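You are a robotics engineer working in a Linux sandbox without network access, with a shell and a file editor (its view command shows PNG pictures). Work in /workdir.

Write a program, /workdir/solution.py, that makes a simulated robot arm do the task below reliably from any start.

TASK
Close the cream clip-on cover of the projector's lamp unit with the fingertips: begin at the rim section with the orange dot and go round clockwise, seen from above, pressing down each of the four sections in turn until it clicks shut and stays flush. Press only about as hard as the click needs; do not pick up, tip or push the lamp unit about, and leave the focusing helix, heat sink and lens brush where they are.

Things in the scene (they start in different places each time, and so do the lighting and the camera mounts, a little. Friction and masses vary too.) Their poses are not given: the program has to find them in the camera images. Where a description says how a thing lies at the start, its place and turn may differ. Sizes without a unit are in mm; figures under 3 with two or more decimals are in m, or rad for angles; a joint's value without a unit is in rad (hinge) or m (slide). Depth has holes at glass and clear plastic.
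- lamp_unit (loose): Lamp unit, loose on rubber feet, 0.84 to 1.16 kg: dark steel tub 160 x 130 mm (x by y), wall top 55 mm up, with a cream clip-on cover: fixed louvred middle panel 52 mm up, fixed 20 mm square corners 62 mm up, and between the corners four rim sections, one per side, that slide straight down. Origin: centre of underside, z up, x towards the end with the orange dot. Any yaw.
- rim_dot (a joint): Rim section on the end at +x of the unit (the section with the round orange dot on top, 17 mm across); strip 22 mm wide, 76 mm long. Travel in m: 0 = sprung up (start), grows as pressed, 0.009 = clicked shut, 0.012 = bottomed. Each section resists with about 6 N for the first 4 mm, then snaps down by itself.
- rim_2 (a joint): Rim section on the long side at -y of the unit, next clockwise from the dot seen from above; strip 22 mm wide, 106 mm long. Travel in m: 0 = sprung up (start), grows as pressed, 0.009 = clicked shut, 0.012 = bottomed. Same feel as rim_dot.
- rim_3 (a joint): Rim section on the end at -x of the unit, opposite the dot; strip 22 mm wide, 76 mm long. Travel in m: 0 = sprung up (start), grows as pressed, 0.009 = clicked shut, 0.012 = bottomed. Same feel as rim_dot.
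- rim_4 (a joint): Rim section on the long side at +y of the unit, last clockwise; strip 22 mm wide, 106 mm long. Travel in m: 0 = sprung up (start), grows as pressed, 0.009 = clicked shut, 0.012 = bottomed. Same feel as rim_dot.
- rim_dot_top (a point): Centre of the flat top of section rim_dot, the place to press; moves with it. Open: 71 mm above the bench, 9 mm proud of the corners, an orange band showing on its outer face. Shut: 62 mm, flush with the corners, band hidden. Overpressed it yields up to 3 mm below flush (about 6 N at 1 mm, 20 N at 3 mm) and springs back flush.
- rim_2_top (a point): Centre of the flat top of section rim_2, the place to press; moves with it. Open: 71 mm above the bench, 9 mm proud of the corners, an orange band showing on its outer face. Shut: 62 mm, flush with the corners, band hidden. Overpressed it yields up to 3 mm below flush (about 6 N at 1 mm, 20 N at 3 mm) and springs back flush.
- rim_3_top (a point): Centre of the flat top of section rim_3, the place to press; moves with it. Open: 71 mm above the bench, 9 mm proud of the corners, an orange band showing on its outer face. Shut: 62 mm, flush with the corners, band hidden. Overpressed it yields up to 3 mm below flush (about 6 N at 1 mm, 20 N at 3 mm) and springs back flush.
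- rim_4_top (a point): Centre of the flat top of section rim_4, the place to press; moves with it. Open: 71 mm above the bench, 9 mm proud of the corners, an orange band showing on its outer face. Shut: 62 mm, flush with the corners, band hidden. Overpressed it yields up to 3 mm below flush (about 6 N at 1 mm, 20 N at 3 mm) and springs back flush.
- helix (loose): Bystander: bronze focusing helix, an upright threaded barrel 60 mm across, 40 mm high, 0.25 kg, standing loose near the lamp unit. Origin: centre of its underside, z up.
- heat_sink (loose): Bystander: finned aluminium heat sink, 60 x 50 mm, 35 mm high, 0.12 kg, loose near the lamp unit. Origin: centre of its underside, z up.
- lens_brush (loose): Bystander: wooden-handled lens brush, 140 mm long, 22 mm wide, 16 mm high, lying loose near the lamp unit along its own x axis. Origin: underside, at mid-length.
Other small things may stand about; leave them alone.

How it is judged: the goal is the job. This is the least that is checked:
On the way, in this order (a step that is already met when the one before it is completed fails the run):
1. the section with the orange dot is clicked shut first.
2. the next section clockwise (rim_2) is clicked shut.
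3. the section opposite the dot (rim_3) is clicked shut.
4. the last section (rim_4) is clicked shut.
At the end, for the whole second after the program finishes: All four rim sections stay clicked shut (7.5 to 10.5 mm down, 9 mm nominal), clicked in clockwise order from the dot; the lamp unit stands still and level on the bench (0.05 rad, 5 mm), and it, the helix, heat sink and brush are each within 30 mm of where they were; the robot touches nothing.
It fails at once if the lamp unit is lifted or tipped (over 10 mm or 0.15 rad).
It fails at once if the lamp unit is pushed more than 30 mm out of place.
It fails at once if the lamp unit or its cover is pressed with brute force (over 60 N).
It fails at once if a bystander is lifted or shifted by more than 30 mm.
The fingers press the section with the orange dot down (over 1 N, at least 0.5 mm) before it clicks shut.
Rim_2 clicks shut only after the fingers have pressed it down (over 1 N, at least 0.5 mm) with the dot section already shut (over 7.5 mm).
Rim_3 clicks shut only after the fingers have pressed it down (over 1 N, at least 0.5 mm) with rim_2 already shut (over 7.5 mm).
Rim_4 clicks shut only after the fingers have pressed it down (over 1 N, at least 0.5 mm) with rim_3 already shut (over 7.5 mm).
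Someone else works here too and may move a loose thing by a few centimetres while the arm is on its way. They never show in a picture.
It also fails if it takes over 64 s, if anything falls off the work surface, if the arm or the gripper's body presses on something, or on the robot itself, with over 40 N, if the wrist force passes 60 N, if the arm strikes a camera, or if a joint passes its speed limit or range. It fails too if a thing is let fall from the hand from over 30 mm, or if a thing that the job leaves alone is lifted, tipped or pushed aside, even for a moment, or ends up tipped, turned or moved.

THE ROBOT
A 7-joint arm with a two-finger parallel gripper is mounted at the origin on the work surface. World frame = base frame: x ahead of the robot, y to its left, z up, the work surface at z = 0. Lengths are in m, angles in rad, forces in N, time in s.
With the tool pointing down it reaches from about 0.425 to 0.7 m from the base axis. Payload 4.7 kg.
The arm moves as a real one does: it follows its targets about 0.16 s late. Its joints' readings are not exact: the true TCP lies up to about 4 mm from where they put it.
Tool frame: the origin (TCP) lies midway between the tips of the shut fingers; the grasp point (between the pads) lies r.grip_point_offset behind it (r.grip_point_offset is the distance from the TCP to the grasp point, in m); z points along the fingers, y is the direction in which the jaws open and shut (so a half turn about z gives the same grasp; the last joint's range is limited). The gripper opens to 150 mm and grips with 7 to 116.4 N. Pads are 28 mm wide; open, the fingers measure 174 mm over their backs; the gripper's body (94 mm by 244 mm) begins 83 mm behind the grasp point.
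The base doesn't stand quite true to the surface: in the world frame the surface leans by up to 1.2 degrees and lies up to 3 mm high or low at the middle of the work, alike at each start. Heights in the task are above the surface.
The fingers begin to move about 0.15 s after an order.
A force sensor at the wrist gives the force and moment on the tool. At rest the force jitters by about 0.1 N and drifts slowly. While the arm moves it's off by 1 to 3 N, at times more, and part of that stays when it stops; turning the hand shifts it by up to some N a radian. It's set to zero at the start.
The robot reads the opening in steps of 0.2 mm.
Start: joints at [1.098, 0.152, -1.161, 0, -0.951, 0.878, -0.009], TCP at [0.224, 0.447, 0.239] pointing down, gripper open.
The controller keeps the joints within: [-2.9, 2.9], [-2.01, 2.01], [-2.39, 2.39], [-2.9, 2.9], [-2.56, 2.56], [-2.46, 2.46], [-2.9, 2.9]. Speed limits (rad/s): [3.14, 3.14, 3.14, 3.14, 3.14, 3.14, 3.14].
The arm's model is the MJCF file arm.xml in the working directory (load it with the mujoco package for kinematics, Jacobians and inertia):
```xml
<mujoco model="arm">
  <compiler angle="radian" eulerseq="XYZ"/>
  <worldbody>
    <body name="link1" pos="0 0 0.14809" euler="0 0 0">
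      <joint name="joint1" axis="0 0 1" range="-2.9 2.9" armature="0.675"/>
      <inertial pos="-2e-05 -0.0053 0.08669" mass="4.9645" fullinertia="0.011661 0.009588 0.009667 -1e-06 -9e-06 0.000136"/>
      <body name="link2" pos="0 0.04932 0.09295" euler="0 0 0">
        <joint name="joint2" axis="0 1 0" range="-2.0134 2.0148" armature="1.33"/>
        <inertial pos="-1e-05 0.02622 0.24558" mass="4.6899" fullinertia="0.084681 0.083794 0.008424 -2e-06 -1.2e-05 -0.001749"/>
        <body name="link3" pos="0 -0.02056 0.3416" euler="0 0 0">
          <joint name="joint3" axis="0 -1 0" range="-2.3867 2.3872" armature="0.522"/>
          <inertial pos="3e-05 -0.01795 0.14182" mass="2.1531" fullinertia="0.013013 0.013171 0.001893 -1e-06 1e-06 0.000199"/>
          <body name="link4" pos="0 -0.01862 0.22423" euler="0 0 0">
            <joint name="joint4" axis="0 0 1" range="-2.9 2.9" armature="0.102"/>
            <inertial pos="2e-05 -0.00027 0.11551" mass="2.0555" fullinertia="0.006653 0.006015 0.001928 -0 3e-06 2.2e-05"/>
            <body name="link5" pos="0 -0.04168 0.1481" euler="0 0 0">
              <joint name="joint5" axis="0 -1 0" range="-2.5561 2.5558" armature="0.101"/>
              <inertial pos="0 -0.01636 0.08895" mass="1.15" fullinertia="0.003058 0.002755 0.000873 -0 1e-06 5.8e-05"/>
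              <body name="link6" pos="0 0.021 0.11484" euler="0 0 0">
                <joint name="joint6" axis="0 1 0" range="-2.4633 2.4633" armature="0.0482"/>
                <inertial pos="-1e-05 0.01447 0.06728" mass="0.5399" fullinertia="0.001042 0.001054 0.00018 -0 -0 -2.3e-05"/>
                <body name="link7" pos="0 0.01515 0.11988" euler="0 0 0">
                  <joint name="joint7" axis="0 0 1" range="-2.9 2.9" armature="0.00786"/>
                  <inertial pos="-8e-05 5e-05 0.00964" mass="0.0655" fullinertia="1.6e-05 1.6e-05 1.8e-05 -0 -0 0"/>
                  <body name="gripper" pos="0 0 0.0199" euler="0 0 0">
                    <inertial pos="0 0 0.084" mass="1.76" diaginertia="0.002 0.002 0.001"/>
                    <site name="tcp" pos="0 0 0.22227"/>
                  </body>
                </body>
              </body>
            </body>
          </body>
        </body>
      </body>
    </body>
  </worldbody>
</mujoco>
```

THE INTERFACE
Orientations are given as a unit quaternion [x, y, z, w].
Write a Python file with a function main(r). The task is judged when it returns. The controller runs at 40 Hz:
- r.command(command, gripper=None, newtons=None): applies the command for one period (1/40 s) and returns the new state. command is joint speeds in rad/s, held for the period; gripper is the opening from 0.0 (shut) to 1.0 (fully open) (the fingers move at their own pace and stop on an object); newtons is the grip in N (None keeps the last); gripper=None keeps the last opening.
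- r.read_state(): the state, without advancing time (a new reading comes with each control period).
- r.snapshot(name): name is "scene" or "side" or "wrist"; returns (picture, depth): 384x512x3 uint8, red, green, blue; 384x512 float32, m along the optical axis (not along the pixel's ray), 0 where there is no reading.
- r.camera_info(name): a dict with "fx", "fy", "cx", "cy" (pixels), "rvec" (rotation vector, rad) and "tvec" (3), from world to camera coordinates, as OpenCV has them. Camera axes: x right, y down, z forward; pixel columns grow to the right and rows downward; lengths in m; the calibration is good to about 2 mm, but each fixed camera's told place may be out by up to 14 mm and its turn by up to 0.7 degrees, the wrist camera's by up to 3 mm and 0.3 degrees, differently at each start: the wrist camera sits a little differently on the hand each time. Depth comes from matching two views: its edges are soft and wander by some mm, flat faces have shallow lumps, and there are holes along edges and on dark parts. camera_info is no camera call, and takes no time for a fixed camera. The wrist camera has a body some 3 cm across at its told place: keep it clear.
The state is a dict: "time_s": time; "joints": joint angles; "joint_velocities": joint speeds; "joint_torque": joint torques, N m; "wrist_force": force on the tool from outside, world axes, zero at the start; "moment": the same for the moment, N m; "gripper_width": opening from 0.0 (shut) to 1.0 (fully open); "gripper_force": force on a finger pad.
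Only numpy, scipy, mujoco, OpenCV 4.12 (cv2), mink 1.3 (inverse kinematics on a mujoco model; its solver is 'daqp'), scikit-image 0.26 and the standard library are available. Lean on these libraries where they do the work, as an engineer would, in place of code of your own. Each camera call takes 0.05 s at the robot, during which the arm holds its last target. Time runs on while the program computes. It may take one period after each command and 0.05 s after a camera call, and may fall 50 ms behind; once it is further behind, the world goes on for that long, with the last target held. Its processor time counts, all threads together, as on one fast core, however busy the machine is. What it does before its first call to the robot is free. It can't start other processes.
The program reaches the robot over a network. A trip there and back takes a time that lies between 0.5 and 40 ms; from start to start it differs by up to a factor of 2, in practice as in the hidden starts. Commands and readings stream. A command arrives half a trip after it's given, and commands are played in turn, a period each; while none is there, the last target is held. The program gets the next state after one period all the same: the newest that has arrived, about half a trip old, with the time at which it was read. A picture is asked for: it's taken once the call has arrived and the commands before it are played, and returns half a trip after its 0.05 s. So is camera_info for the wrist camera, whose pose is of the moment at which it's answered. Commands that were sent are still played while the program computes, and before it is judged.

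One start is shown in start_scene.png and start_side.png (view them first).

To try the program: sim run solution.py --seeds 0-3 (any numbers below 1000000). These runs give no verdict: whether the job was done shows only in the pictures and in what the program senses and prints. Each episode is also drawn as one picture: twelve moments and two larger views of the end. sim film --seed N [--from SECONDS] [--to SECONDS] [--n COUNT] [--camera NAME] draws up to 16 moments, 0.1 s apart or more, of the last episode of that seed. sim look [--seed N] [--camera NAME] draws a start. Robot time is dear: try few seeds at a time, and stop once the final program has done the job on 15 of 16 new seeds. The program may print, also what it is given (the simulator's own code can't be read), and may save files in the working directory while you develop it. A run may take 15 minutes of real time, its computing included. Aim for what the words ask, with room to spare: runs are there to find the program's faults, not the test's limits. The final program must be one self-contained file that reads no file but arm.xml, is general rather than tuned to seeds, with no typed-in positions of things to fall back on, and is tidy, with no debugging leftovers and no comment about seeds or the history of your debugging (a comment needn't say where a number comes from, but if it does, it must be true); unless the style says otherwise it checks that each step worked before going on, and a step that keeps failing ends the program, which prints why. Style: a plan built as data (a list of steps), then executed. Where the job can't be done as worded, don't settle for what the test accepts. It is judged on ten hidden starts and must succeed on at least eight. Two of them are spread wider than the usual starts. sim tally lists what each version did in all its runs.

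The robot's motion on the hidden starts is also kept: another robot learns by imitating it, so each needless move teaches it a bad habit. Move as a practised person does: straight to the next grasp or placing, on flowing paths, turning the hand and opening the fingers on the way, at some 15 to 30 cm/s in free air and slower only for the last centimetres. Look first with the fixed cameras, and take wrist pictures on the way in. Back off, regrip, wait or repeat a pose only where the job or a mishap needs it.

View /workdir/start_scene.png

View /workdir/start_side.png

```bash
cd /workdir; ls -la; cat arm.xml; sim --help; sim run --help; nproc; python -V
```

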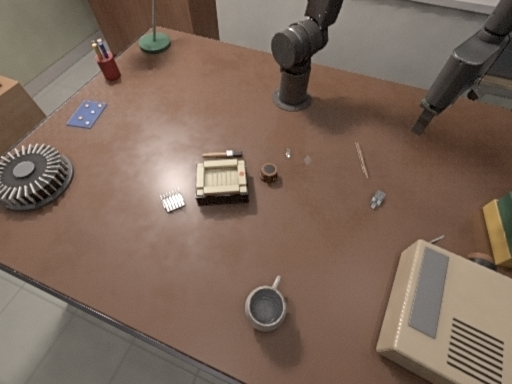

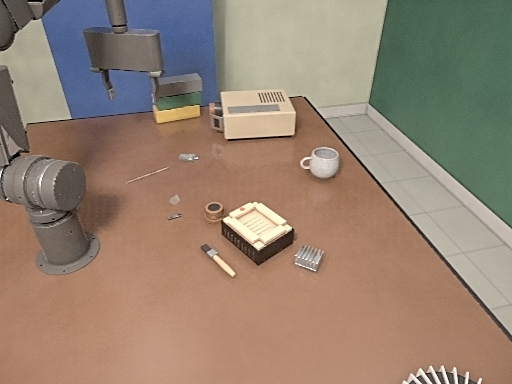

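```text
total 540
drwxr-xr-x  3 agent agent   4096 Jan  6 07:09 .
drwxr-xr-x 23 root  root    4096 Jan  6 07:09 ..
-rw-r--r--  1 agent agent   2418 Jan  1  1970 arm.xml
drwxr-xr-x  2 agent agent   4096 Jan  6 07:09 pics
-rw-r--r--  1 agent agent 258457 Jan  1  1970 start_scene.png
-rw-r--r--  1 agent agent 272517 Jan  1  1970 start_side.png
<mujoco model="arm">
  <compiler angle="radian" eulerseq="XYZ"/>
  <worldbody>
    <body name="link1" pos="0 0 0.14809" euler="0 0 0">
      <joint name="joint1" axis="0 0 1" range="-2.9 2.9" armature="0.675"/>
      <inertial pos="-2e-05 -0.0053 0.08669" mass="4.9645" fullinertia="0.011661 0.009588 0.009667 -1e-06 -9e-06 0.000136"/>
      <body name="link2" pos="0 0.04932 0.09295" euler="0 0 0">
        <joint name="joint2" axis="0 1 0" range="-2.0134 2.0148" armature="1.33"/>
        <inertial pos="-1e-05 0.02622 0.24558" mass="4.6899" fullinertia="0.084681 0.083794 0.008424 -2e-06 -1.2e-05 -0.001749"/>
        <body name="link3" pos="0 -0.02056 0.3416" euler="0 0 0">
          <joint name="joint3" axis="0 -1 0" range="-2.3867 2.3872" armature="0.522"/>
          <inertial pos="3e-05 -0.01795 0.14182" mass="2.1531" fullinertia="0.013013 0.013171 0.001893 -1e-06 1e-06 0.000199"/>
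          <body name="link4" pos="0 -0.01862 0.22423" euler="0 0 0">
            <joint name="joint4" axis="0 0 1" range="-2.9 2.9" armature="0.102"/>
            <inertial pos="2e-05 -0.00027 0.11551" mass="2.0555" fullinertia="0.006653 0.006015 0.001928 -0 3e-06 2.2e-05"/>
            <body name="link5" pos="0 -0.04168 0.1481" euler="0 0 0">
              <joint name="joint5" axis="0 -1 0" range="-2.5561 2.5558" armature="0.101"/>
              <inertial pos="0 -0.01636 0.08895" mass="1.15" fullinertia="0.003058 0.002755 0.000873 -0 1e-06 5.8e-05"/>
              <body name="link6" pos="0 0.021 0.11484" euler="0 0 0">
                <joint name="joint6" axis="0 1 0" range="-2.4633 2.4633" armature="0.0482"/>
                <inertial pos="-1e-05 0.01447 0.06728" mass="0.5399" fullinertia="0.001042 0.001054 0.00018 -0 -0 -2.3e-05"/>
                <body name="link7" pos="0 0.01515 0.11988" euler="0 0 0">
                  <joint name="joint7" axis="0 0 1" range="-2.9 2.9" armature="0.00786"/>
                  <inertial pos="-8e-05 5e-05 0.00964" mass="0.0655" fullinertia="1.6e-05 1.6e-05 1.8e-05 -0 -0 0"/>
                  <body name="gripper" pos="0 0 0.0199" euler="0 0 0">
                    <inertial pos="0 0 0.084" mass="1.76" diaginertia="0.002 0.002 0.001"/>
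                    <site name="tcp" pos="0 0 0.22227"/>
                  </body>
                </body>
              </body>
            </body>
          </body>
        </body>
      </body>
    </body>
  </worldbody>
</mujoco>usage: sim [-h] {run,look,film,tally} ...

positional arguments:
  {run,look,film,tally}

options:
  -h, --help            show this help message and exit
usage: sim run [-h] [--seeds SEEDS] [--film] program

positional arguments:
  program

options:
  -h, --help     show this help message and exit
  --seeds SEEDS
  --film
4
Python 3.13.15
```

```bash
cd /workdir; mkdir -p dev; cat > probe.py <<'E'
import numpy as np, pickle, time, os
def main(r):
    d={}
    for n in ("scene","side","wrist"):
        d[n]=(r.snapshot(n), r.camera_info(n))
        print(n,d[n][1])
    s=r.read_state(); d['s']=s
    print(s, r.grip_point_offset, [a for a in dir(r) if not a.startswith('_')])
    pickle.dump(d,open('dev/p_%d.pkl'%time.time_ns(),'wb'))
E
sim run probe.py --seeds 0-3; ls dev pics; sim look --help; sim film --help
```

```text
seed 0: ran (1.61 s)
  peaks (forces smoothed over 0.04 s; joint_speed as a share of its limit): {'wrist_N': 4.08, 'joint_speed': 0.01}
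  printed:
    scene {'fx': 277.2053888143528, 'fy': 277.2053888143528, 'cx': 254.6370458099183, 'cy': 190.18339648114505, 'rvec': array([ 1.49162044,  2.28509471, -0.6467401 ]), 'tvec': array([ 0.17638252, -0.37532576,  1.17175095])}
    side {'fx': 392.1350986242685, 'fy': 392.1350986242685, 'cx': 254.15553901167573, 'cy': 193.44544485761014, 'rvec': array([ 2.18965234, -0.28998297,  0.12165848]), 'tvec': array([-0.51608557,  0.15028554,  1.07915056])}
    wrist {'fx': 292.349762851472, 'fy': 292.349762851472, 'cx': 257.36298595238384, 'cy': 188.86632065715827, 'rvec': array([-2.83243467,  0.65583336,  0.0859049 ]), 'tvec': array([0.01518015, 0.45076163, 0.55372003])}
    {'time_s': 0.2917, 'joints': array([ 1.10335493,  0.15882783, -1.1714591 ,  0.00447683, -0.95627913,
            0.87362397, -0.01062461]), 'joint_velocities': array([ 0.00572831, -0.00101587, -0.00186032,  0.00263444, -0.00687408,
            0.00896659, -0.00022581]), 'joint_torque': array([-6.04190318e-01, -2.86230119e+01,  2.28111259e+01, -1.01804713e+00,
            2.72216814e+00,  6.80183053e-02, -1.06999847e-02]), 'wrist_force': array([-0.34662658, -0.20212473,  0.17487091]), 'moment': array([0.03170056, 0.0367956 , 0.00216811]), 'gripper_force': 0.0, 'gripper_width': 1.000426780474793} 0.0115 ['Unreachable', 'camera_info', 'command', 'grip_point_offset', 'read_state', 'snapshot']
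seed 1: ran (1.57 s)
  peaks (forces smoothed over 0.04 s; joint_speed as a share of its limit): {'wrist_N': 4.08, 'joint_speed': 0.01}
  printed:
    scene {'fx': 277.2053888143528, 'fy': 277.2053888143528, 'cx': 254.6370458099183, 'cy': 190.18339648114505, 'rvec': array([ 1.55723327,  2.22262693, -0.64177499]), 'tvec': array([ 0.13907386, -0.40000887,  1.1400252 ])}
    side {'fx': 392.1350986242685, 'fy': 392.1350986242685, 'cx': 254.15553901167573, 'cy': 193.44544485761014, 'rvec': array([ 2.19933193, -0.33247231,  0.1046723 ]), 'tvec': array([-0.51092102,  0.17099726,  1.07863763])}
    wrist {'fx': 292.349762851472, 'fy': 292.349762851472, 'cx': 257.36298595238384, 'cy': 188.86632065715827, 'rvec': array([-2.83449626,  0.65651186,  0.08508418]), 'tvec': array([0.01512125, 0.4519224 , 0.55364286])}
    {'time_s': 0.2583, 'joints': array([ 1.10325559,  0.15844622, -1.17071519,  0.00440277, -0.95597548,
            0.87341526, -0.01061722]), 'joint_velocities': array([-0.00234702,  0.02714304, -0.02348302,  0.00185615, -0.01511931,
            0.00716797, -0.00032816]), 'joint_torque': array([-6.05933023e-01, -2.86108805e+01,  2.28204814e+01, -1.01986167e+00,
            2.74375589e+00,  5.54025842e-02,  7.36746055e-03]), 'wrist_force': array([0.71235873, 1.58314573, 2.1642789 ]), 'moment': array([ 0.11623844, -0.04332862, -0.00642972]), 'gripper_force': 0.0, 'gripper_width': 1.000426780474793} 0.0115 ['Unreachable', 'camera_info', 'command', 'grip_point_offset', 'read_state', 'snapshot']
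seed 2: ran (1.57 s)
  peaks (forces smoothed over 0.04 s; joint_speed as a share of its limit): {'wrist_N': 4.08, 'joint_speed': 0.01}
  printed:
    scene {'fx': 277.2053888143528, 'fy': 277.2053888143528, 'cx': 254.6370458099183, 'cy': 190.18339648114505, 'rvec': array([ 1.48736565,  2.29112334, -0.68028145]), 'tvec': array([ 0.19592393, -0.38899155,  1.16523281])}
    side {'fx': 392.1350986242685, 'fy': 392.1350986242685, 'cx': 254.15553901167573, 'cy': 193.44544485761014, 'rvec': array([ 2.22029665, -0.30730313,  0.14300882]), 'tvec': array([-0.53365327,  0.1603849 ,  1.07886433])}
    wrist {'fx': 292.349762851472, 'fy': 292.349762851472, 'cx': 257.36298595238384, 'cy': 188.86632065715827, 'rvec': array([-2.83394476,  0.6564073 ,  0.08528014]), 'tvec': array([0.01512641, 0.45165742, 0.55365065])}
    {'time_s': 0.2583, 'joints': array([ 1.10325094,  0.15843278, -1.1707329 ,  0.00439623, -0.95596209,
            0.87344636, -0.01061491]), 'joint_velocities': array([-0.00137257,  0.02757826, -0.02428197,  0.00173003, -0.01435394,
            0.00806787,  0.0001866 ]), 'joint_torque': array([-6.05941073e-01, -2.86040722e+01,  2.28146533e+01, -1.02313834e+00,
            2.74069072e+00,  4.83212931e-02,  9.06479690e-03]), 'wrist_force': array([0.6206309, 0.721107 , 2.4201592]), 'moment': array([ 0.10970183, -0.06918388, -0.00539306]), 'gripper_force': 0.0, 'gripper_width': 1.000426780474793} 0.0115 ['Unreachable', 'camera_info', 'command', 'grip_point_offset', 'read_state', 'snapshot']
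seed 3: ran (1.61 s)
  peaks (forces smoothed over 0.04 s; joint_speed as a share of its limit): {'wrist_N': 4.08, 'joint_speed': 0.01}
  printed:
    scene {'fx': 277.2053888143528, 'fy': 277.2053888143528, 'cx': 254.6370458099183, 'cy': 190.18339648114505, 'rvec': array([ 1.51403893,  2.27576739, -0.67037118]), 'tvec': array([ 0.18962281, -0.39538898,  1.16443375])}
    side {'fx': 392.1350986242685, 'fy': 392.1350986242685, 'cx': 254.15553901167573, 'cy': 193.44544485761014, 'rvec': array([ 2.20309019, -0.30412377,  0.14301676]), 'tvec': array([-0.51049911,  0.1547423 ,  1.05326142])}
    wrist {'fx': 292.349762851472, 'fy': 292.349762851472, 'cx': 257.36298595238384, 'cy': 188.86632065715827, 'rvec': array([-2.83243467,  0.65583336,  0.0859049 ]), 'tvec': array([0.01518021, 0.45076344, 0.55371849])}
    {'time_s': 0.2917, 'joints': array([ 1.10336886,  0.15882627, -1.17145599,  0.00448152, -0.95627969,
            0.87361892, -0.01062998]), 'joint_velocities': array([ 0.00586708, -0.00084946, -0.00155815,  0.00346374, -0.00585589,
            0.00978311, -0.00014845]), 'joint_torque': array([-6.03970242e-01, -2.86172524e+01,  2.28066659e+01, -1.01399997e+00,
            2.74010565e+00,  6.05150522e-02, -1.85530770e-02]), 'wrist_force': array([-0.36330295,  0.09661919,  0.14767096]), 'moment': array([0.03718072, 0.03260013, 0.01342442]), 'gripper_force': 0.0, 'gripper_width': 1.000426780474793} 0.0115 ['Unreachable', 'camera_info', 'command', 'grip_point_offset', 'read_state', 'snapshot']
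4 run
dev:
p_1799219502897266895.pkl
p_1799219502909954004.pkl
p_1799219502914557630.pkl
p_1799219502961492651.pkl

pics:
usage: sim look [-h] [--seed SEED] [--camera CAMERA]

options:
  -h, --help       show this help message and exit
  --seed SEED
  --camera CAMERA
usage: sim film [-h] [--seed SEED] [--from START] [--to STOP] [--n N]
                [--camera CAMERA]

options:
  -h, --help       show this help message and exit
  --seed SEED
  --from START
  --to STOP
  --n N
  --camera CAMERA
```

```bash
cd /workdir; cat > dev/v.py <<'E'
import pickle,glob,cv2,numpy as np,mujoco
fs=sorted(glob.glob('dev/p_*.pkl'))
rows=[]
for f in fs:
    d=pickle.load(open(f,'rb'))
    rows.append(np.hstack([d[n][0][0] for n in ('scene','side','wrist')]))
cv2.imwrite('dev/a.png',np.vstack(rows)[...,::-1])
m=mujoco.MjModel.from_xml_path('arm.xml');D=mujoco.MjData(m)
D.qpos[:]=d['s']['joints'];mujoco.mj_kinematics(m,D)
p=D.site_xpos[0];R=D.site_xmat[0].reshape(3,3);print(p,R)
for n in ('scene','side','wrist'):
    c=d[n][1];Rc=cv2.Rodrigues(c['rvec'])[0];pc=-Rc.T@c['tvec'];print(n,pc)
print(R.T@(pc-p),R.T@Rc.T)
rows=[]
for f in fs[:2]:
    d=pickle.load(open(f,'rb'));row=[]
    for n in ('scene','side','wrist'):
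        (im,z),c=d[n];v,u=np.mgrid[:384,:512]
        P=np.dstack([(u-c['cx'])/c['fx']*z,(v-c['cy'])/c['fy']*z,z]);Rc=cv2.Rodrigues(c['rvec'])[0]
        W=(P-c['tvec'])@Rc
        h=cv2.applyColorMap(np.clip((W[...,2]+.03)/.13*255,0,255).astype('u1'),cv2.COLORMAP_TURBO);h[z==0]=0;row.append(h)
    rows.append(np.hstack(row))
cv2.imwrite('dev/b.png',np.vstack(rows))
E
python dev/v.py; ls run* -la; ls pics
```

View /workdir/dev/a.png

View /workdir/dev/b.png

```text
[0.21740958 0.44538611 0.22966554] [[-0.43996809 -0.89792994 -0.01224348]
 [-0.89782206  0.4401149  -0.01464345]
 [ 0.01853733  0.00454982 -0.99981782]]
scene [0.97043531 0.18914974 0.75542895]
side [ 0.29615809 -0.85604294  0.75722851]
wrist [0.23881295 0.51725555 0.43062438]
[-0.07021753  0.01332641 -0.2022367 ] [[-9.92132844e-05  9.75522481e-01  2.19899704e-01]
 [-9.99999985e-01 -1.27735377e-04  1.15486510e-04]
 [ 1.40748659e-04 -2.19899689e-01  9.75522479e-01]]
ls: cannot access 'run*': No such file or directory
```

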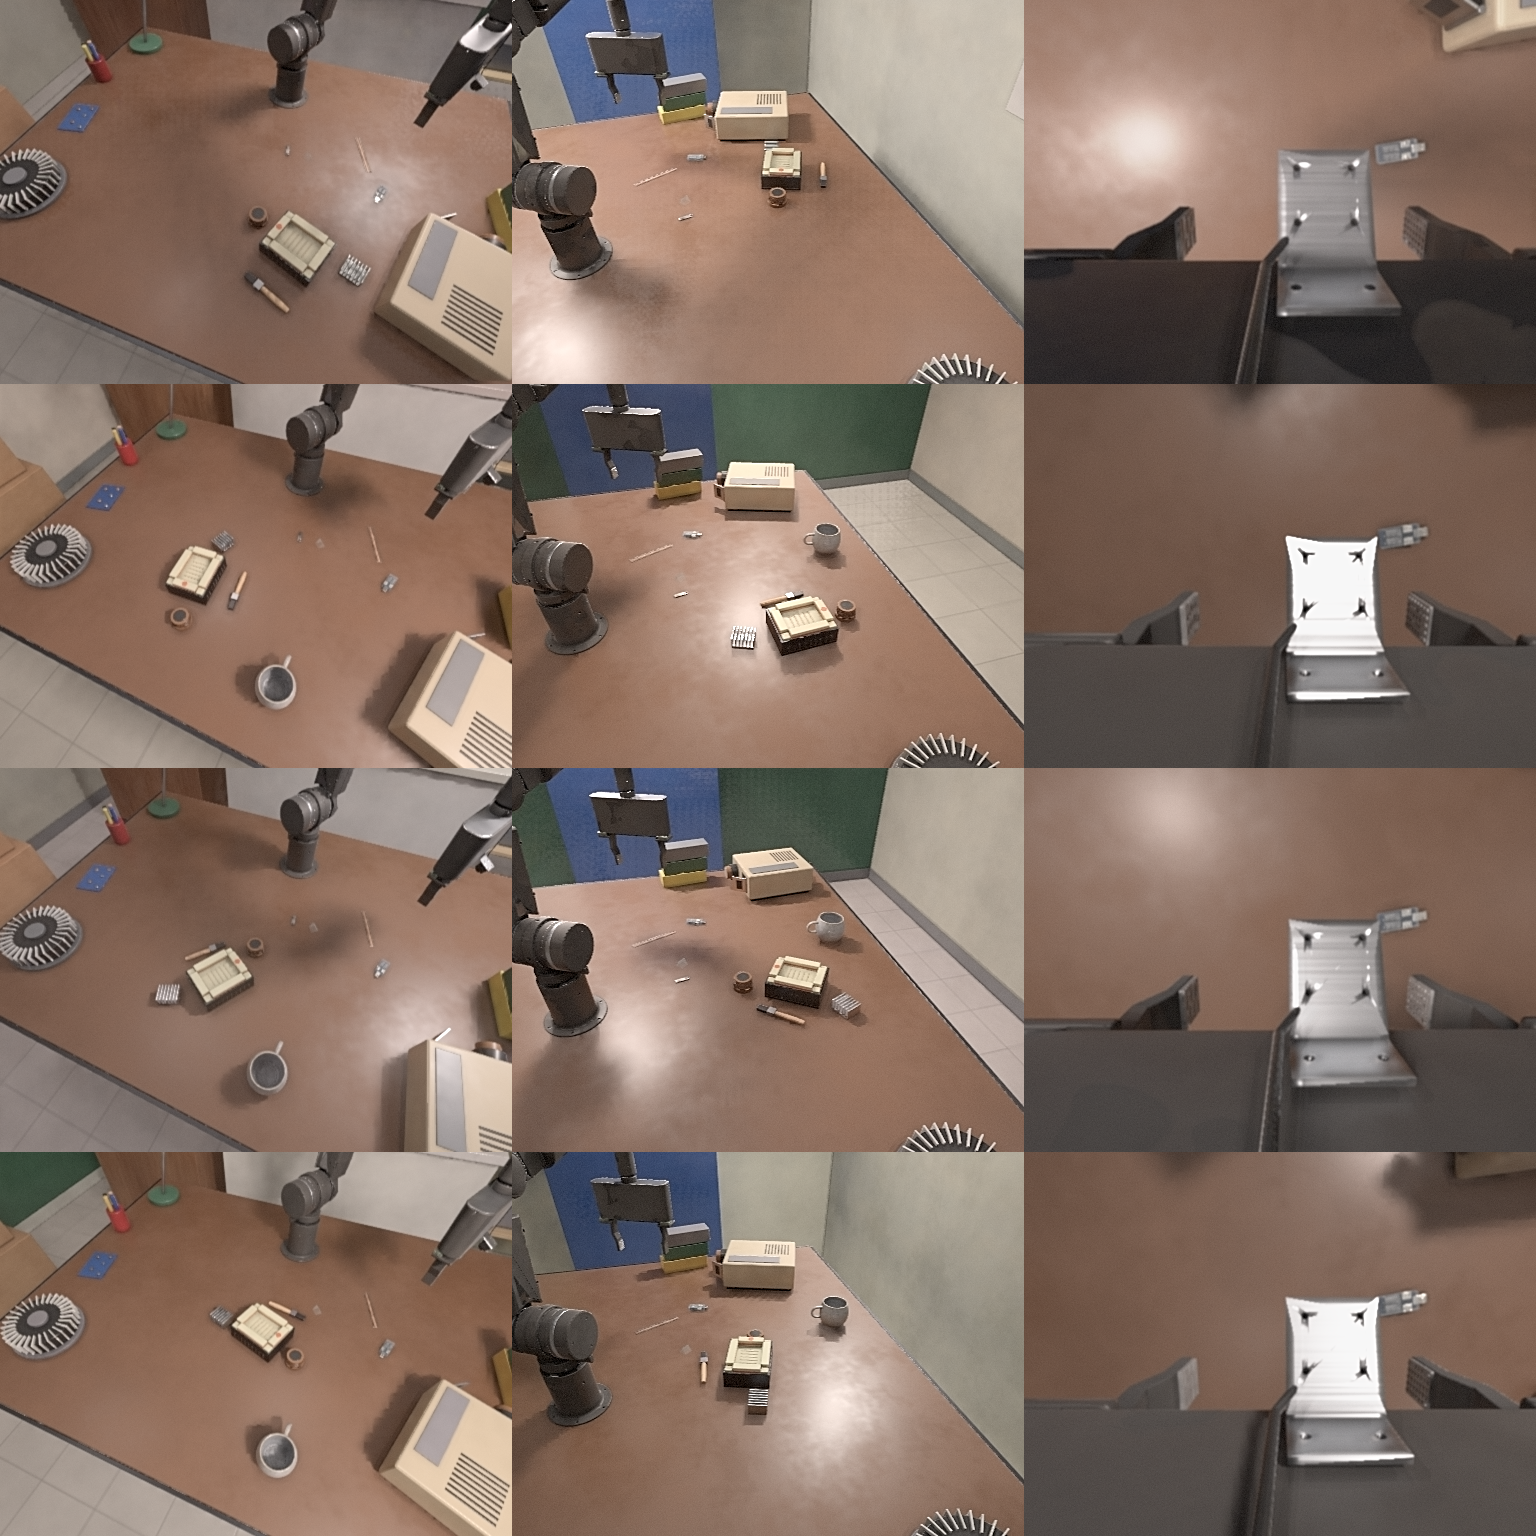

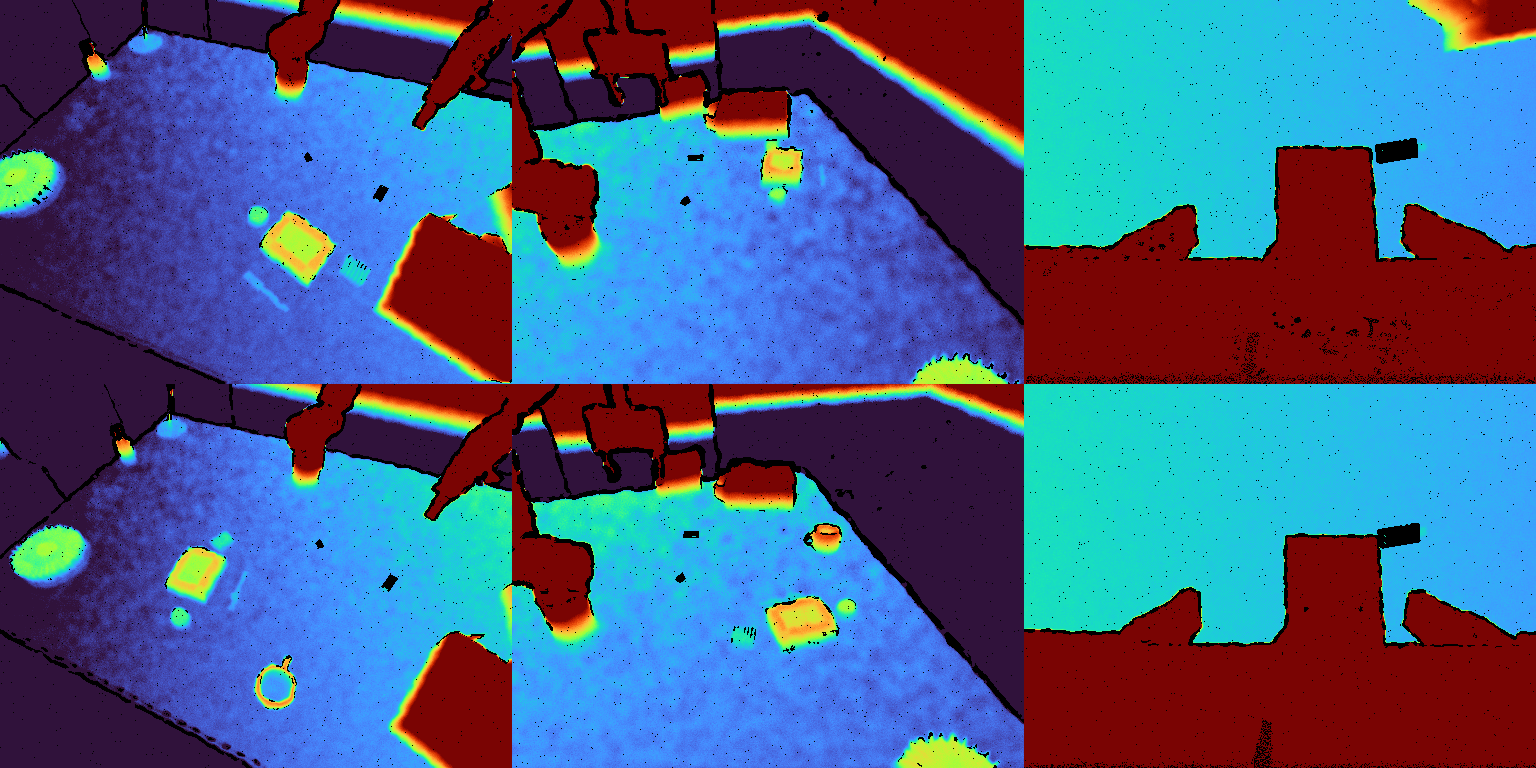

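```bash
cd /workdir; cat > dev/v2.py <<'E'
import pickle,glob,cv2,numpy as np
fs=sorted(glob.glob('dev/p_*.pkl'))
rows=[]
for f in fs:
    d=pickle.load(open(f,'rb'));row=[]
    for n in ('scene','side'):
        (im,z),c=d[n];v,u=np.mgrid[:384,:512]
        P=np.dstack([(u-c['cx'])/c['fx']*z,(v-c['cy'])/c['fy']*z,z]);Rc=cv2.Rodrigues(c['rvec'])[0]
        W=(P-c['tvec'])@Rc
        m=(z>0)&(abs(W[...,2])<.03)&(W[...,0]>.25)&(W[...,0]<.8)&(abs(W[...,1])<.4)
        A=np.c_[W[m][:,:2],np.ones(m.sum())];b=W[m][:,2];k=np.ones(len(b),bool)
        for i in range(4):
            p=np.linalg.lstsq(A[k],b[k],rcond=None)[0];e=A@p-b;k=abs(e)<2.5*e[k].std()
        h=W[...,2]-W[...,:2]@p[:2]-p[2]
        mm=((h>.04)&(h<.085)&(z>0)&(W[...,0]>.3)&(W[...,0]<.7)&(abs(W[...,1])<.35)).astype('u1')
        N,L,S,C=cv2.connectedComponentsWithStats(mm);i=1+S[1:,4].argmax();cx,cy=C[i].astype(int)
        pr=(z>0)&(W[...,0]>.55)&(W[...,0]<1)&(W[...,1]>.3)&(W[...,1]<.8)
        print(n,p.round(4),e[k].std().round(4),W[L==i].mean(0).round(3),np.percentile(h[L==i],[50,90]).round(4),'proj',np.percentile(h[pr],[90,99,99.9]).round(3))
        s=np.s_[cy-48:cy+48,cx-48:cx+48]
        hh=cv2.applyColorMap(np.clip((h+.01)/.1*255,0,255).astype('u1'),cv2.COLORMAP_TURBO);hh[z==0]=0
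        row+=[cv2.resize(im[s][...,::-1],None,fx=4,fy=4,interpolation=0),cv2.resize(hh[s],None,fx=4,fy=4,interpolation=0)]
    rows.append(np.hstack(row))
cv2.imwrite('dev/b.png',np.vstack(rows))
E
python dev/v2.py
```

View /workdir/dev/b.png

```text
scene [-0.0133  0.0193 -0.0097] 0.0017 [0.642 0.198 0.046] [0.0603 0.072 ] proj [0.117 0.12  0.122]
side [-0.0226  0.0103  0.003 ] 0.0025 [0.635 0.176 0.048] [0.0578 0.0687] proj [0.116 0.121 0.125]
scene [-0.0152  0.024  -0.0047] 0.0018 [ 0.6   -0.15   0.042] [0.0588 0.0702] proj [0.117 0.12  0.121]
side [-0.0077  0.0168  0.0005] 0.0026 [ 0.604 -0.164  0.052] [0.0596 0.0694] proj [0.119 0.125 0.127]
scene [-0.0234  0.0222  0.0244] 0.0018 [ 0.622 -0.04   0.069] [0.0594 0.0706] proj [0.116 0.119 0.12 ]
side [-0.0258  0.0187  0.002 ] 0.0025 [ 0.614 -0.054  0.044] [0.0582 0.0688] proj [0.117 0.122 0.124]
scene [-0.0133  0.0095  0.001 ] 0.0018 [0.487 0.02  0.054] [0.0582 0.0701] proj [0.116 0.119 0.121]
side [-0.0135  0.0017 -0.0028] 0.0024 [0.481 0.002 0.049] [0.0591 0.0693] proj [0.114 0.12  0.123]
```

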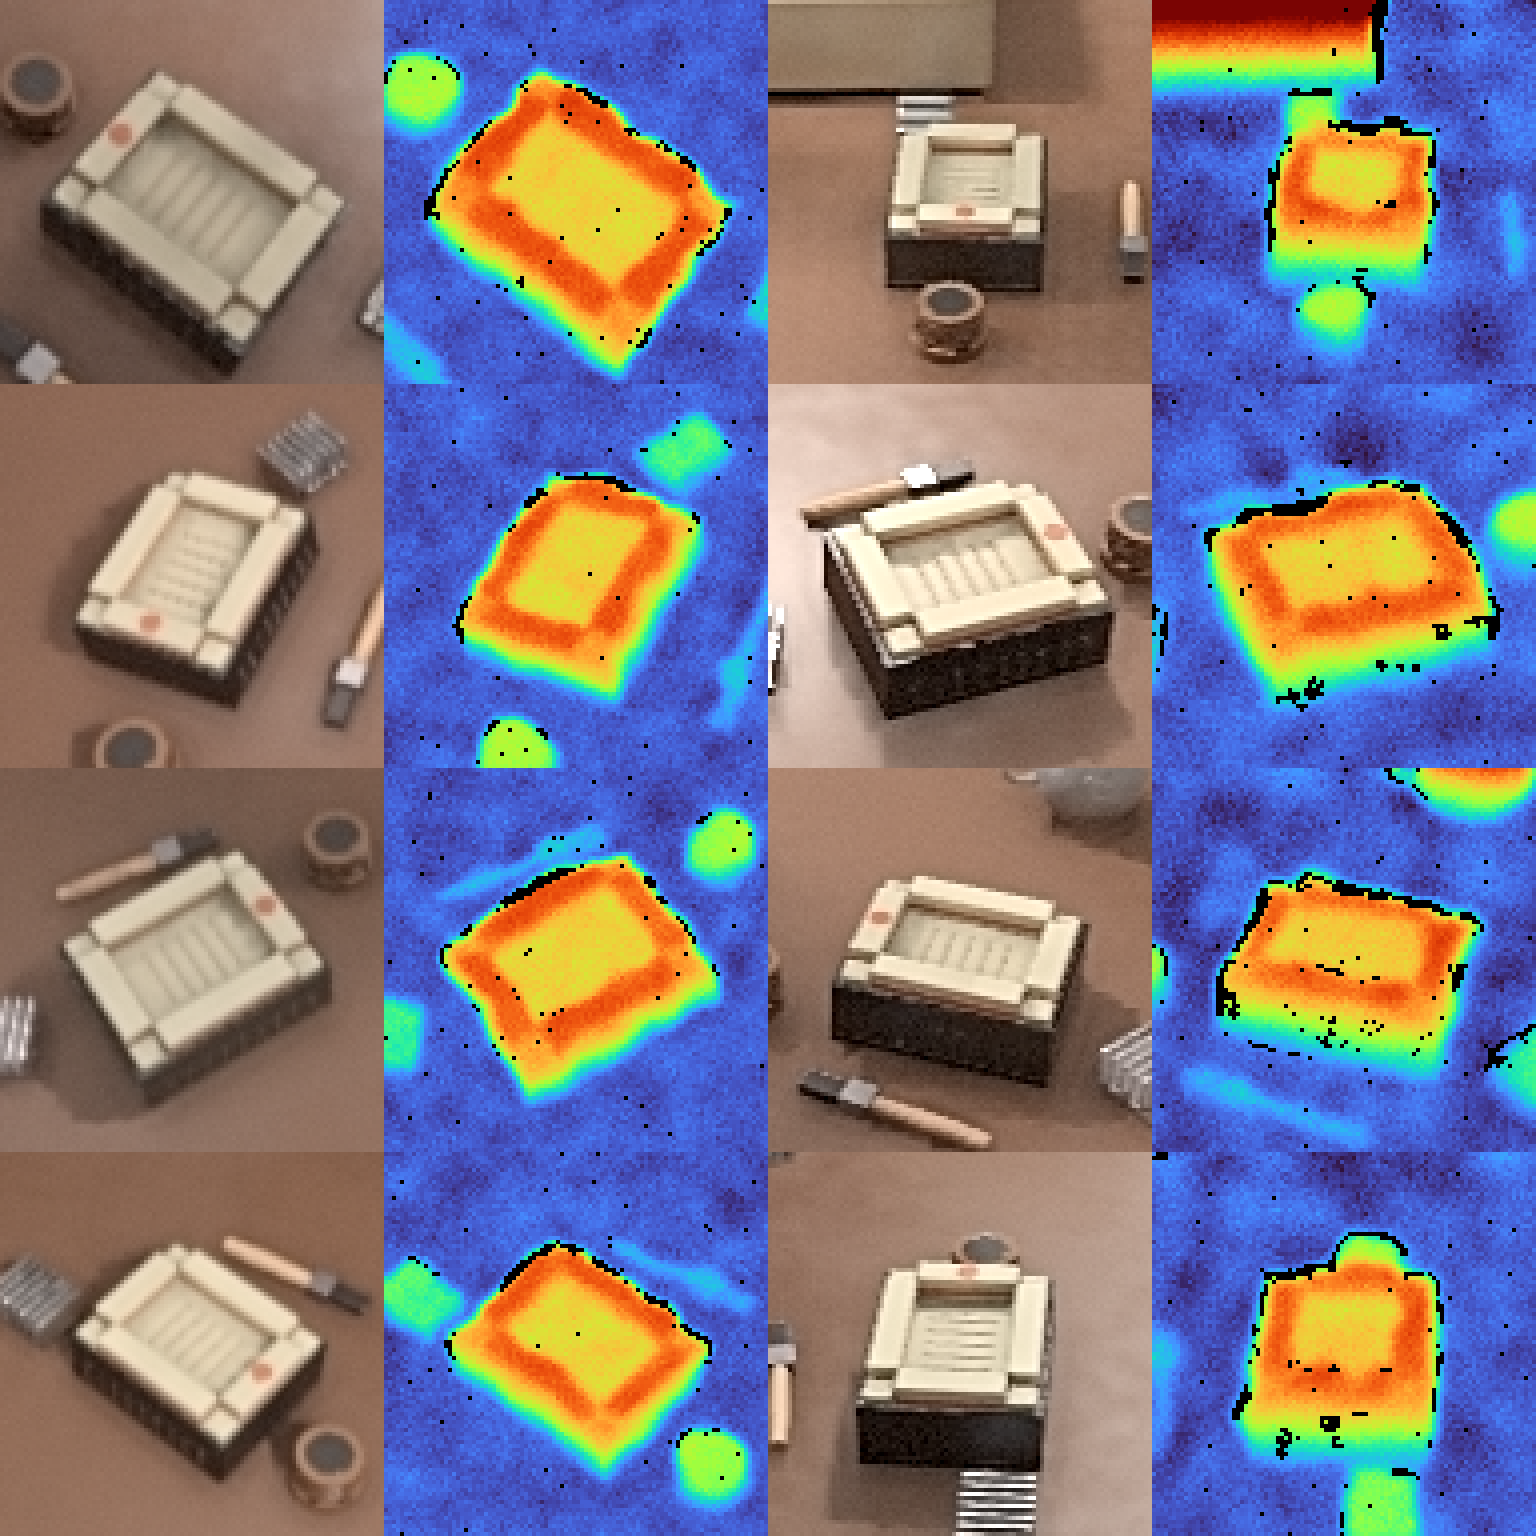

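```bash
cd /workdir; cat > dev/perc.py <<'E'
from dataclasses import dataclass, replace
import cv2, numpy as np
from scipy.optimize import least_squares
cv2.setNumThreads(1)
TUB=np.array([.080,.065]); RIM=np.array([.065,.050]); HALF_W=.011
OPEN,FLUSH,WALL,PANEL=.071,.062,.055,.052
def rot2(a):
    c,s=np.cos(a),np.sin(a); return np.array([[c,-s],[s,c]])
class View:
    def __init__(s,shot,info,R=None,t=None,stride=1):
        s.rgb,s.depth=shot; s.info=info
        if R is None:
            R=cv2.Rodrigues(np.asarray(info['rvec']))[0].T; t=-R@info['tvec']
        s.R,s.t=R,t
        z=s.depth[::stride,::stride]; v,u=np.nonzero(z>0); z=z[v,u]
        s.cloud=np.column_stack([(u*stride-info['cx'])/info['fx']*z,(v*stride-info['cy'])/info['fy']*z,z])@R.T+t
    def fit_bench(s,centre,radius):
        p=s.cloud[::7]; p=p[(abs(p[:,2])<.05)&(np.hypot(*(p[:,:2]-centre).T)<radius)]
        A=np.column_stack([p[:,:2],np.ones(len(p))]); keep=abs(p[:,2]-np.median(p[:,2]))<.015
        for _ in range(4):
            s.bench=np.linalg.lstsq(A[keep],p[keep,2],rcond=None)[0]
            e=abs(A@s.bench-p[:,2]); keep=e<4*np.median(e[keep])
        n=np.array([-s.bench[0],-s.bench[1],1]); n/=np.linalg.norm(n)
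        h=s.cloud[:,2]-s.cloud[:,:2]@s.bench[:2]-s.bench[2]
        s.n=n
        s.pts=np.column_stack([s.cloud[:,:2]-h[:,None]*n[:2],h])
    def world(s,xy,h):
        return np.concatenate([xy,(xy@s.bench[:2]+s.bench[2])[...,None]],-1)+h*s.n
    def colour(s,P):
        c=(P-s.t)@s.R
        u=(c[...,0]/c[...,2]*s.info['fx']+s.info['cx']).astype('f4');v=(c[...,1]/c[...,2]*s.info['fy']+s.info['cy']).astype('f4')
        return cv2.remap(s.rgb,u,v,cv2.INTER_LINEAR)
CELL=.005
def search(view,centre,reach,yaws):
    k=20; n=int(reach/CELL)+k
    ij=np.rint((view.pts[:,:2]-centre)/CELL).astype(int)+n
    ok=((ij>=0)&(ij<=2*n)).all(1)&(view.pts[:,2]<.14)
    H=np.full((2*n+1,2*n+1),-1.,'f4'); np.maximum.at(H,tuple(ij[ok].T),view.pts[ok,2].astype('f4'))
    known=H>-1
    band=lambda lo,hi:(H>lo)&(H<hi)
    ev=np.dstack([2.*band(.057,.08)+band(.044,.057)-known,2.*band(.044,.06)+band(.06,.08)-known,-1.*band(.044,.14)]).astype('f4')
    g=np.stack(np.mgrid[-k:k+1,-k:k+1],-1)*CELL
    best=(-np.inf,)
    for yaw in yaws:
        a=abs(g@rot2(yaw)); ins=lambda half:(a<half).all(-1)
        T=np.dstack([ins(RIM+HALF_W)&~ins(RIM-HALF_W),ins(RIM-HALF_W),ins(TUB+.015)&~ins(TUB+.003)]).astype('f4')
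        _,sc,_,(j,i)=cv2.minMaxLoc(cv2.matchTemplate(ev,T,cv2.TM_CCORR))
        if sc>best[0]: best=(sc,np.array([*(centre+(np.array([i,j])+k-n)*CELL),yaw]))
    return best[1],best[0]*CELL**2/(4*np.prod(RIM+HALF_W))
def sdf(q,h,tops):
    a=abs(q)
    def box(c,half,top):
        d=np.column_stack([abs(a-c)-half,h-top])
        return np.linalg.norm(np.maximum(d,0),axis=1)+np.minimum(d.max(1),0)
    return np.minimum.reduce([box(0,TUB,PANEL),box(RIM+.001,.010,FLUSH),
        box([RIM[0],0],[HALF_W,.038],np.where(q[:,0]>0,tops[0],tops[2])),
        box([0,RIM[1]],[.053,HALF_W],np.where(q[:,1]<0,tops[1],tops[3]))])
def refine(view,pose,tops):
    q=(view.pts[:,:2]-pose[:2])@rot2(pose[2])
    p=view.pts[(abs(q)<TUB+.01).all(1)&(view.pts[:,2]>.042)&(view.pts[:,2]<.085)]
    p=p[::1+len(p)//1500]
    f=lambda x:sdf((p[:,:2]-x[:2])@rot2(x[2]),p[:,2]-x[3],tops)
    s=least_squares(f,[*pose,0],loss='soft_l1',f_scale=.002,x_scale=[1,1,15,1],max_nfev=10,ftol=1e-3)
    return s.x,np.mean(abs(s.fun)<.004),len(p)
def dot(view,pose):
    out=[]
    g=np.stack(np.meshgrid(RIM[0]+np.linspace(-.005,.005,5),np.linspace(-.03,.03,31),indexing='ij'),-1)
    for sg in (1,-1):
        c=view.colour(view.world(pose[:2]+sg*g@rot2(pose[2]).T,OPEN)).astype(float)
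        red=((c[...,0]-c[...,1])/(c[...,0]+c[...,1]+1)).mean(0)
        out.append(red[12:19].mean()-max(red[:7].mean(),red[-7:].mean()))
    return out
E
cat > dev/t1.py <<'E'
import pickle,glob,time,sys
sys.path.insert(0,'dev')
from perc import *
rows=[]
for f in sorted(glob.glob('dev/p_*.pkl')):
    d=pickle.load(open(f,'rb'));row=[]
    for n in ('scene','side'):
        t0=time.process_time();V=View(*d[n]);V.fit_bench(np.array([.55,0]),.4);t1=time.process_time()
        p,sc=search(V,np.array([.5,0]),.5,np.arange(0,np.pi,np.pi/18));t2=time.process_time()
        x,inl,N=refine(V,p,[OPEN]*4);t3=time.process_time()
        print(n,p.round(3),round(sc,2),x.round(4),round(inl,2),N,np.round(dot(V,x),3),np.round([t1-t0,t2-t1,t3-t2],3))
        g=np.stack(np.meshgrid(np.arange(-.1,.1,.0005),np.arange(.09,-.09,-.0005)),-1)
        im=V.colour(V.world(x[:2]+g@rot2(x[2]).T,OPEN))[...,::-1].copy()
        for hx,hy in (RIM+HALF_W,RIM-HALF_W): cv2.rectangle(im,(int(200-hx*2000),int(180-hy*2000)),(int(200+hx*2000),int(180+hy*2000)),(0,255,0))
        row.append(im)
    rows.append(np.vstack(row))
cv2.imwrite('dev/b.png',np.hstack(rows))
E
OMP_NUM_THREADS=1 python dev/t1.py
```

View /workdir/dev/b.png

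```text
scene [0.645 0.2   1.222] 0.85 [6.4330e-01 2.0080e-01 1.2233e+00 6.0000e-04] 0.96 1435 [-0.     0.112] [0.019 0.09  0.017]
side [0.64  0.185 1.222] 0.55 [ 0.6414  0.1897  1.1887 -0.0013] 0.8 1091 [0.    0.077] [0.009 0.087 0.022]
scene [ 0.59  -0.155  0.   ] 0.85 [ 5.907e-01 -1.556e-01  3.730e-02 -1.000e-04] 0.94 945 [ 0.097 -0.   ] [0.012 0.088 0.018]
side [ 0.61  -0.155  0.   ] 0.81 [ 0.61   -0.152   0.0225 -0.    ] 0.88 1108 [ 0.088 -0.005] [0.009 0.086 0.015]
scene [ 0.615 -0.04   2.618] 0.83 [ 6.1390e-01 -4.2300e-02  2.5898e+00 -1.0000e-04] 0.93 1091 [ 0.092 -0.   ] [0.011 0.085 0.014]
side [ 0.615 -0.04   2.618] 0.71 [ 6.1550e-01 -3.7100e-02  2.6019e+00  1.3000e-03] 0.84 843 [0.082 0.   ] [0.008 0.083 0.014]
scene [0.48  0.02  1.222] 0.82 [ 4.7720e-01  1.7800e-02  1.2499e+00 -6.0000e-04] 0.94 924 [ 0.096 -0.001] [0.01  0.083 0.014]
side [0.48  0.01  1.222] 0.69 [4.8200e-01 1.4600e-02 1.2565e+00 3.0000e-04] 0.84 833 [0.074 0.   ] [0.009 0.082 0.014]
```

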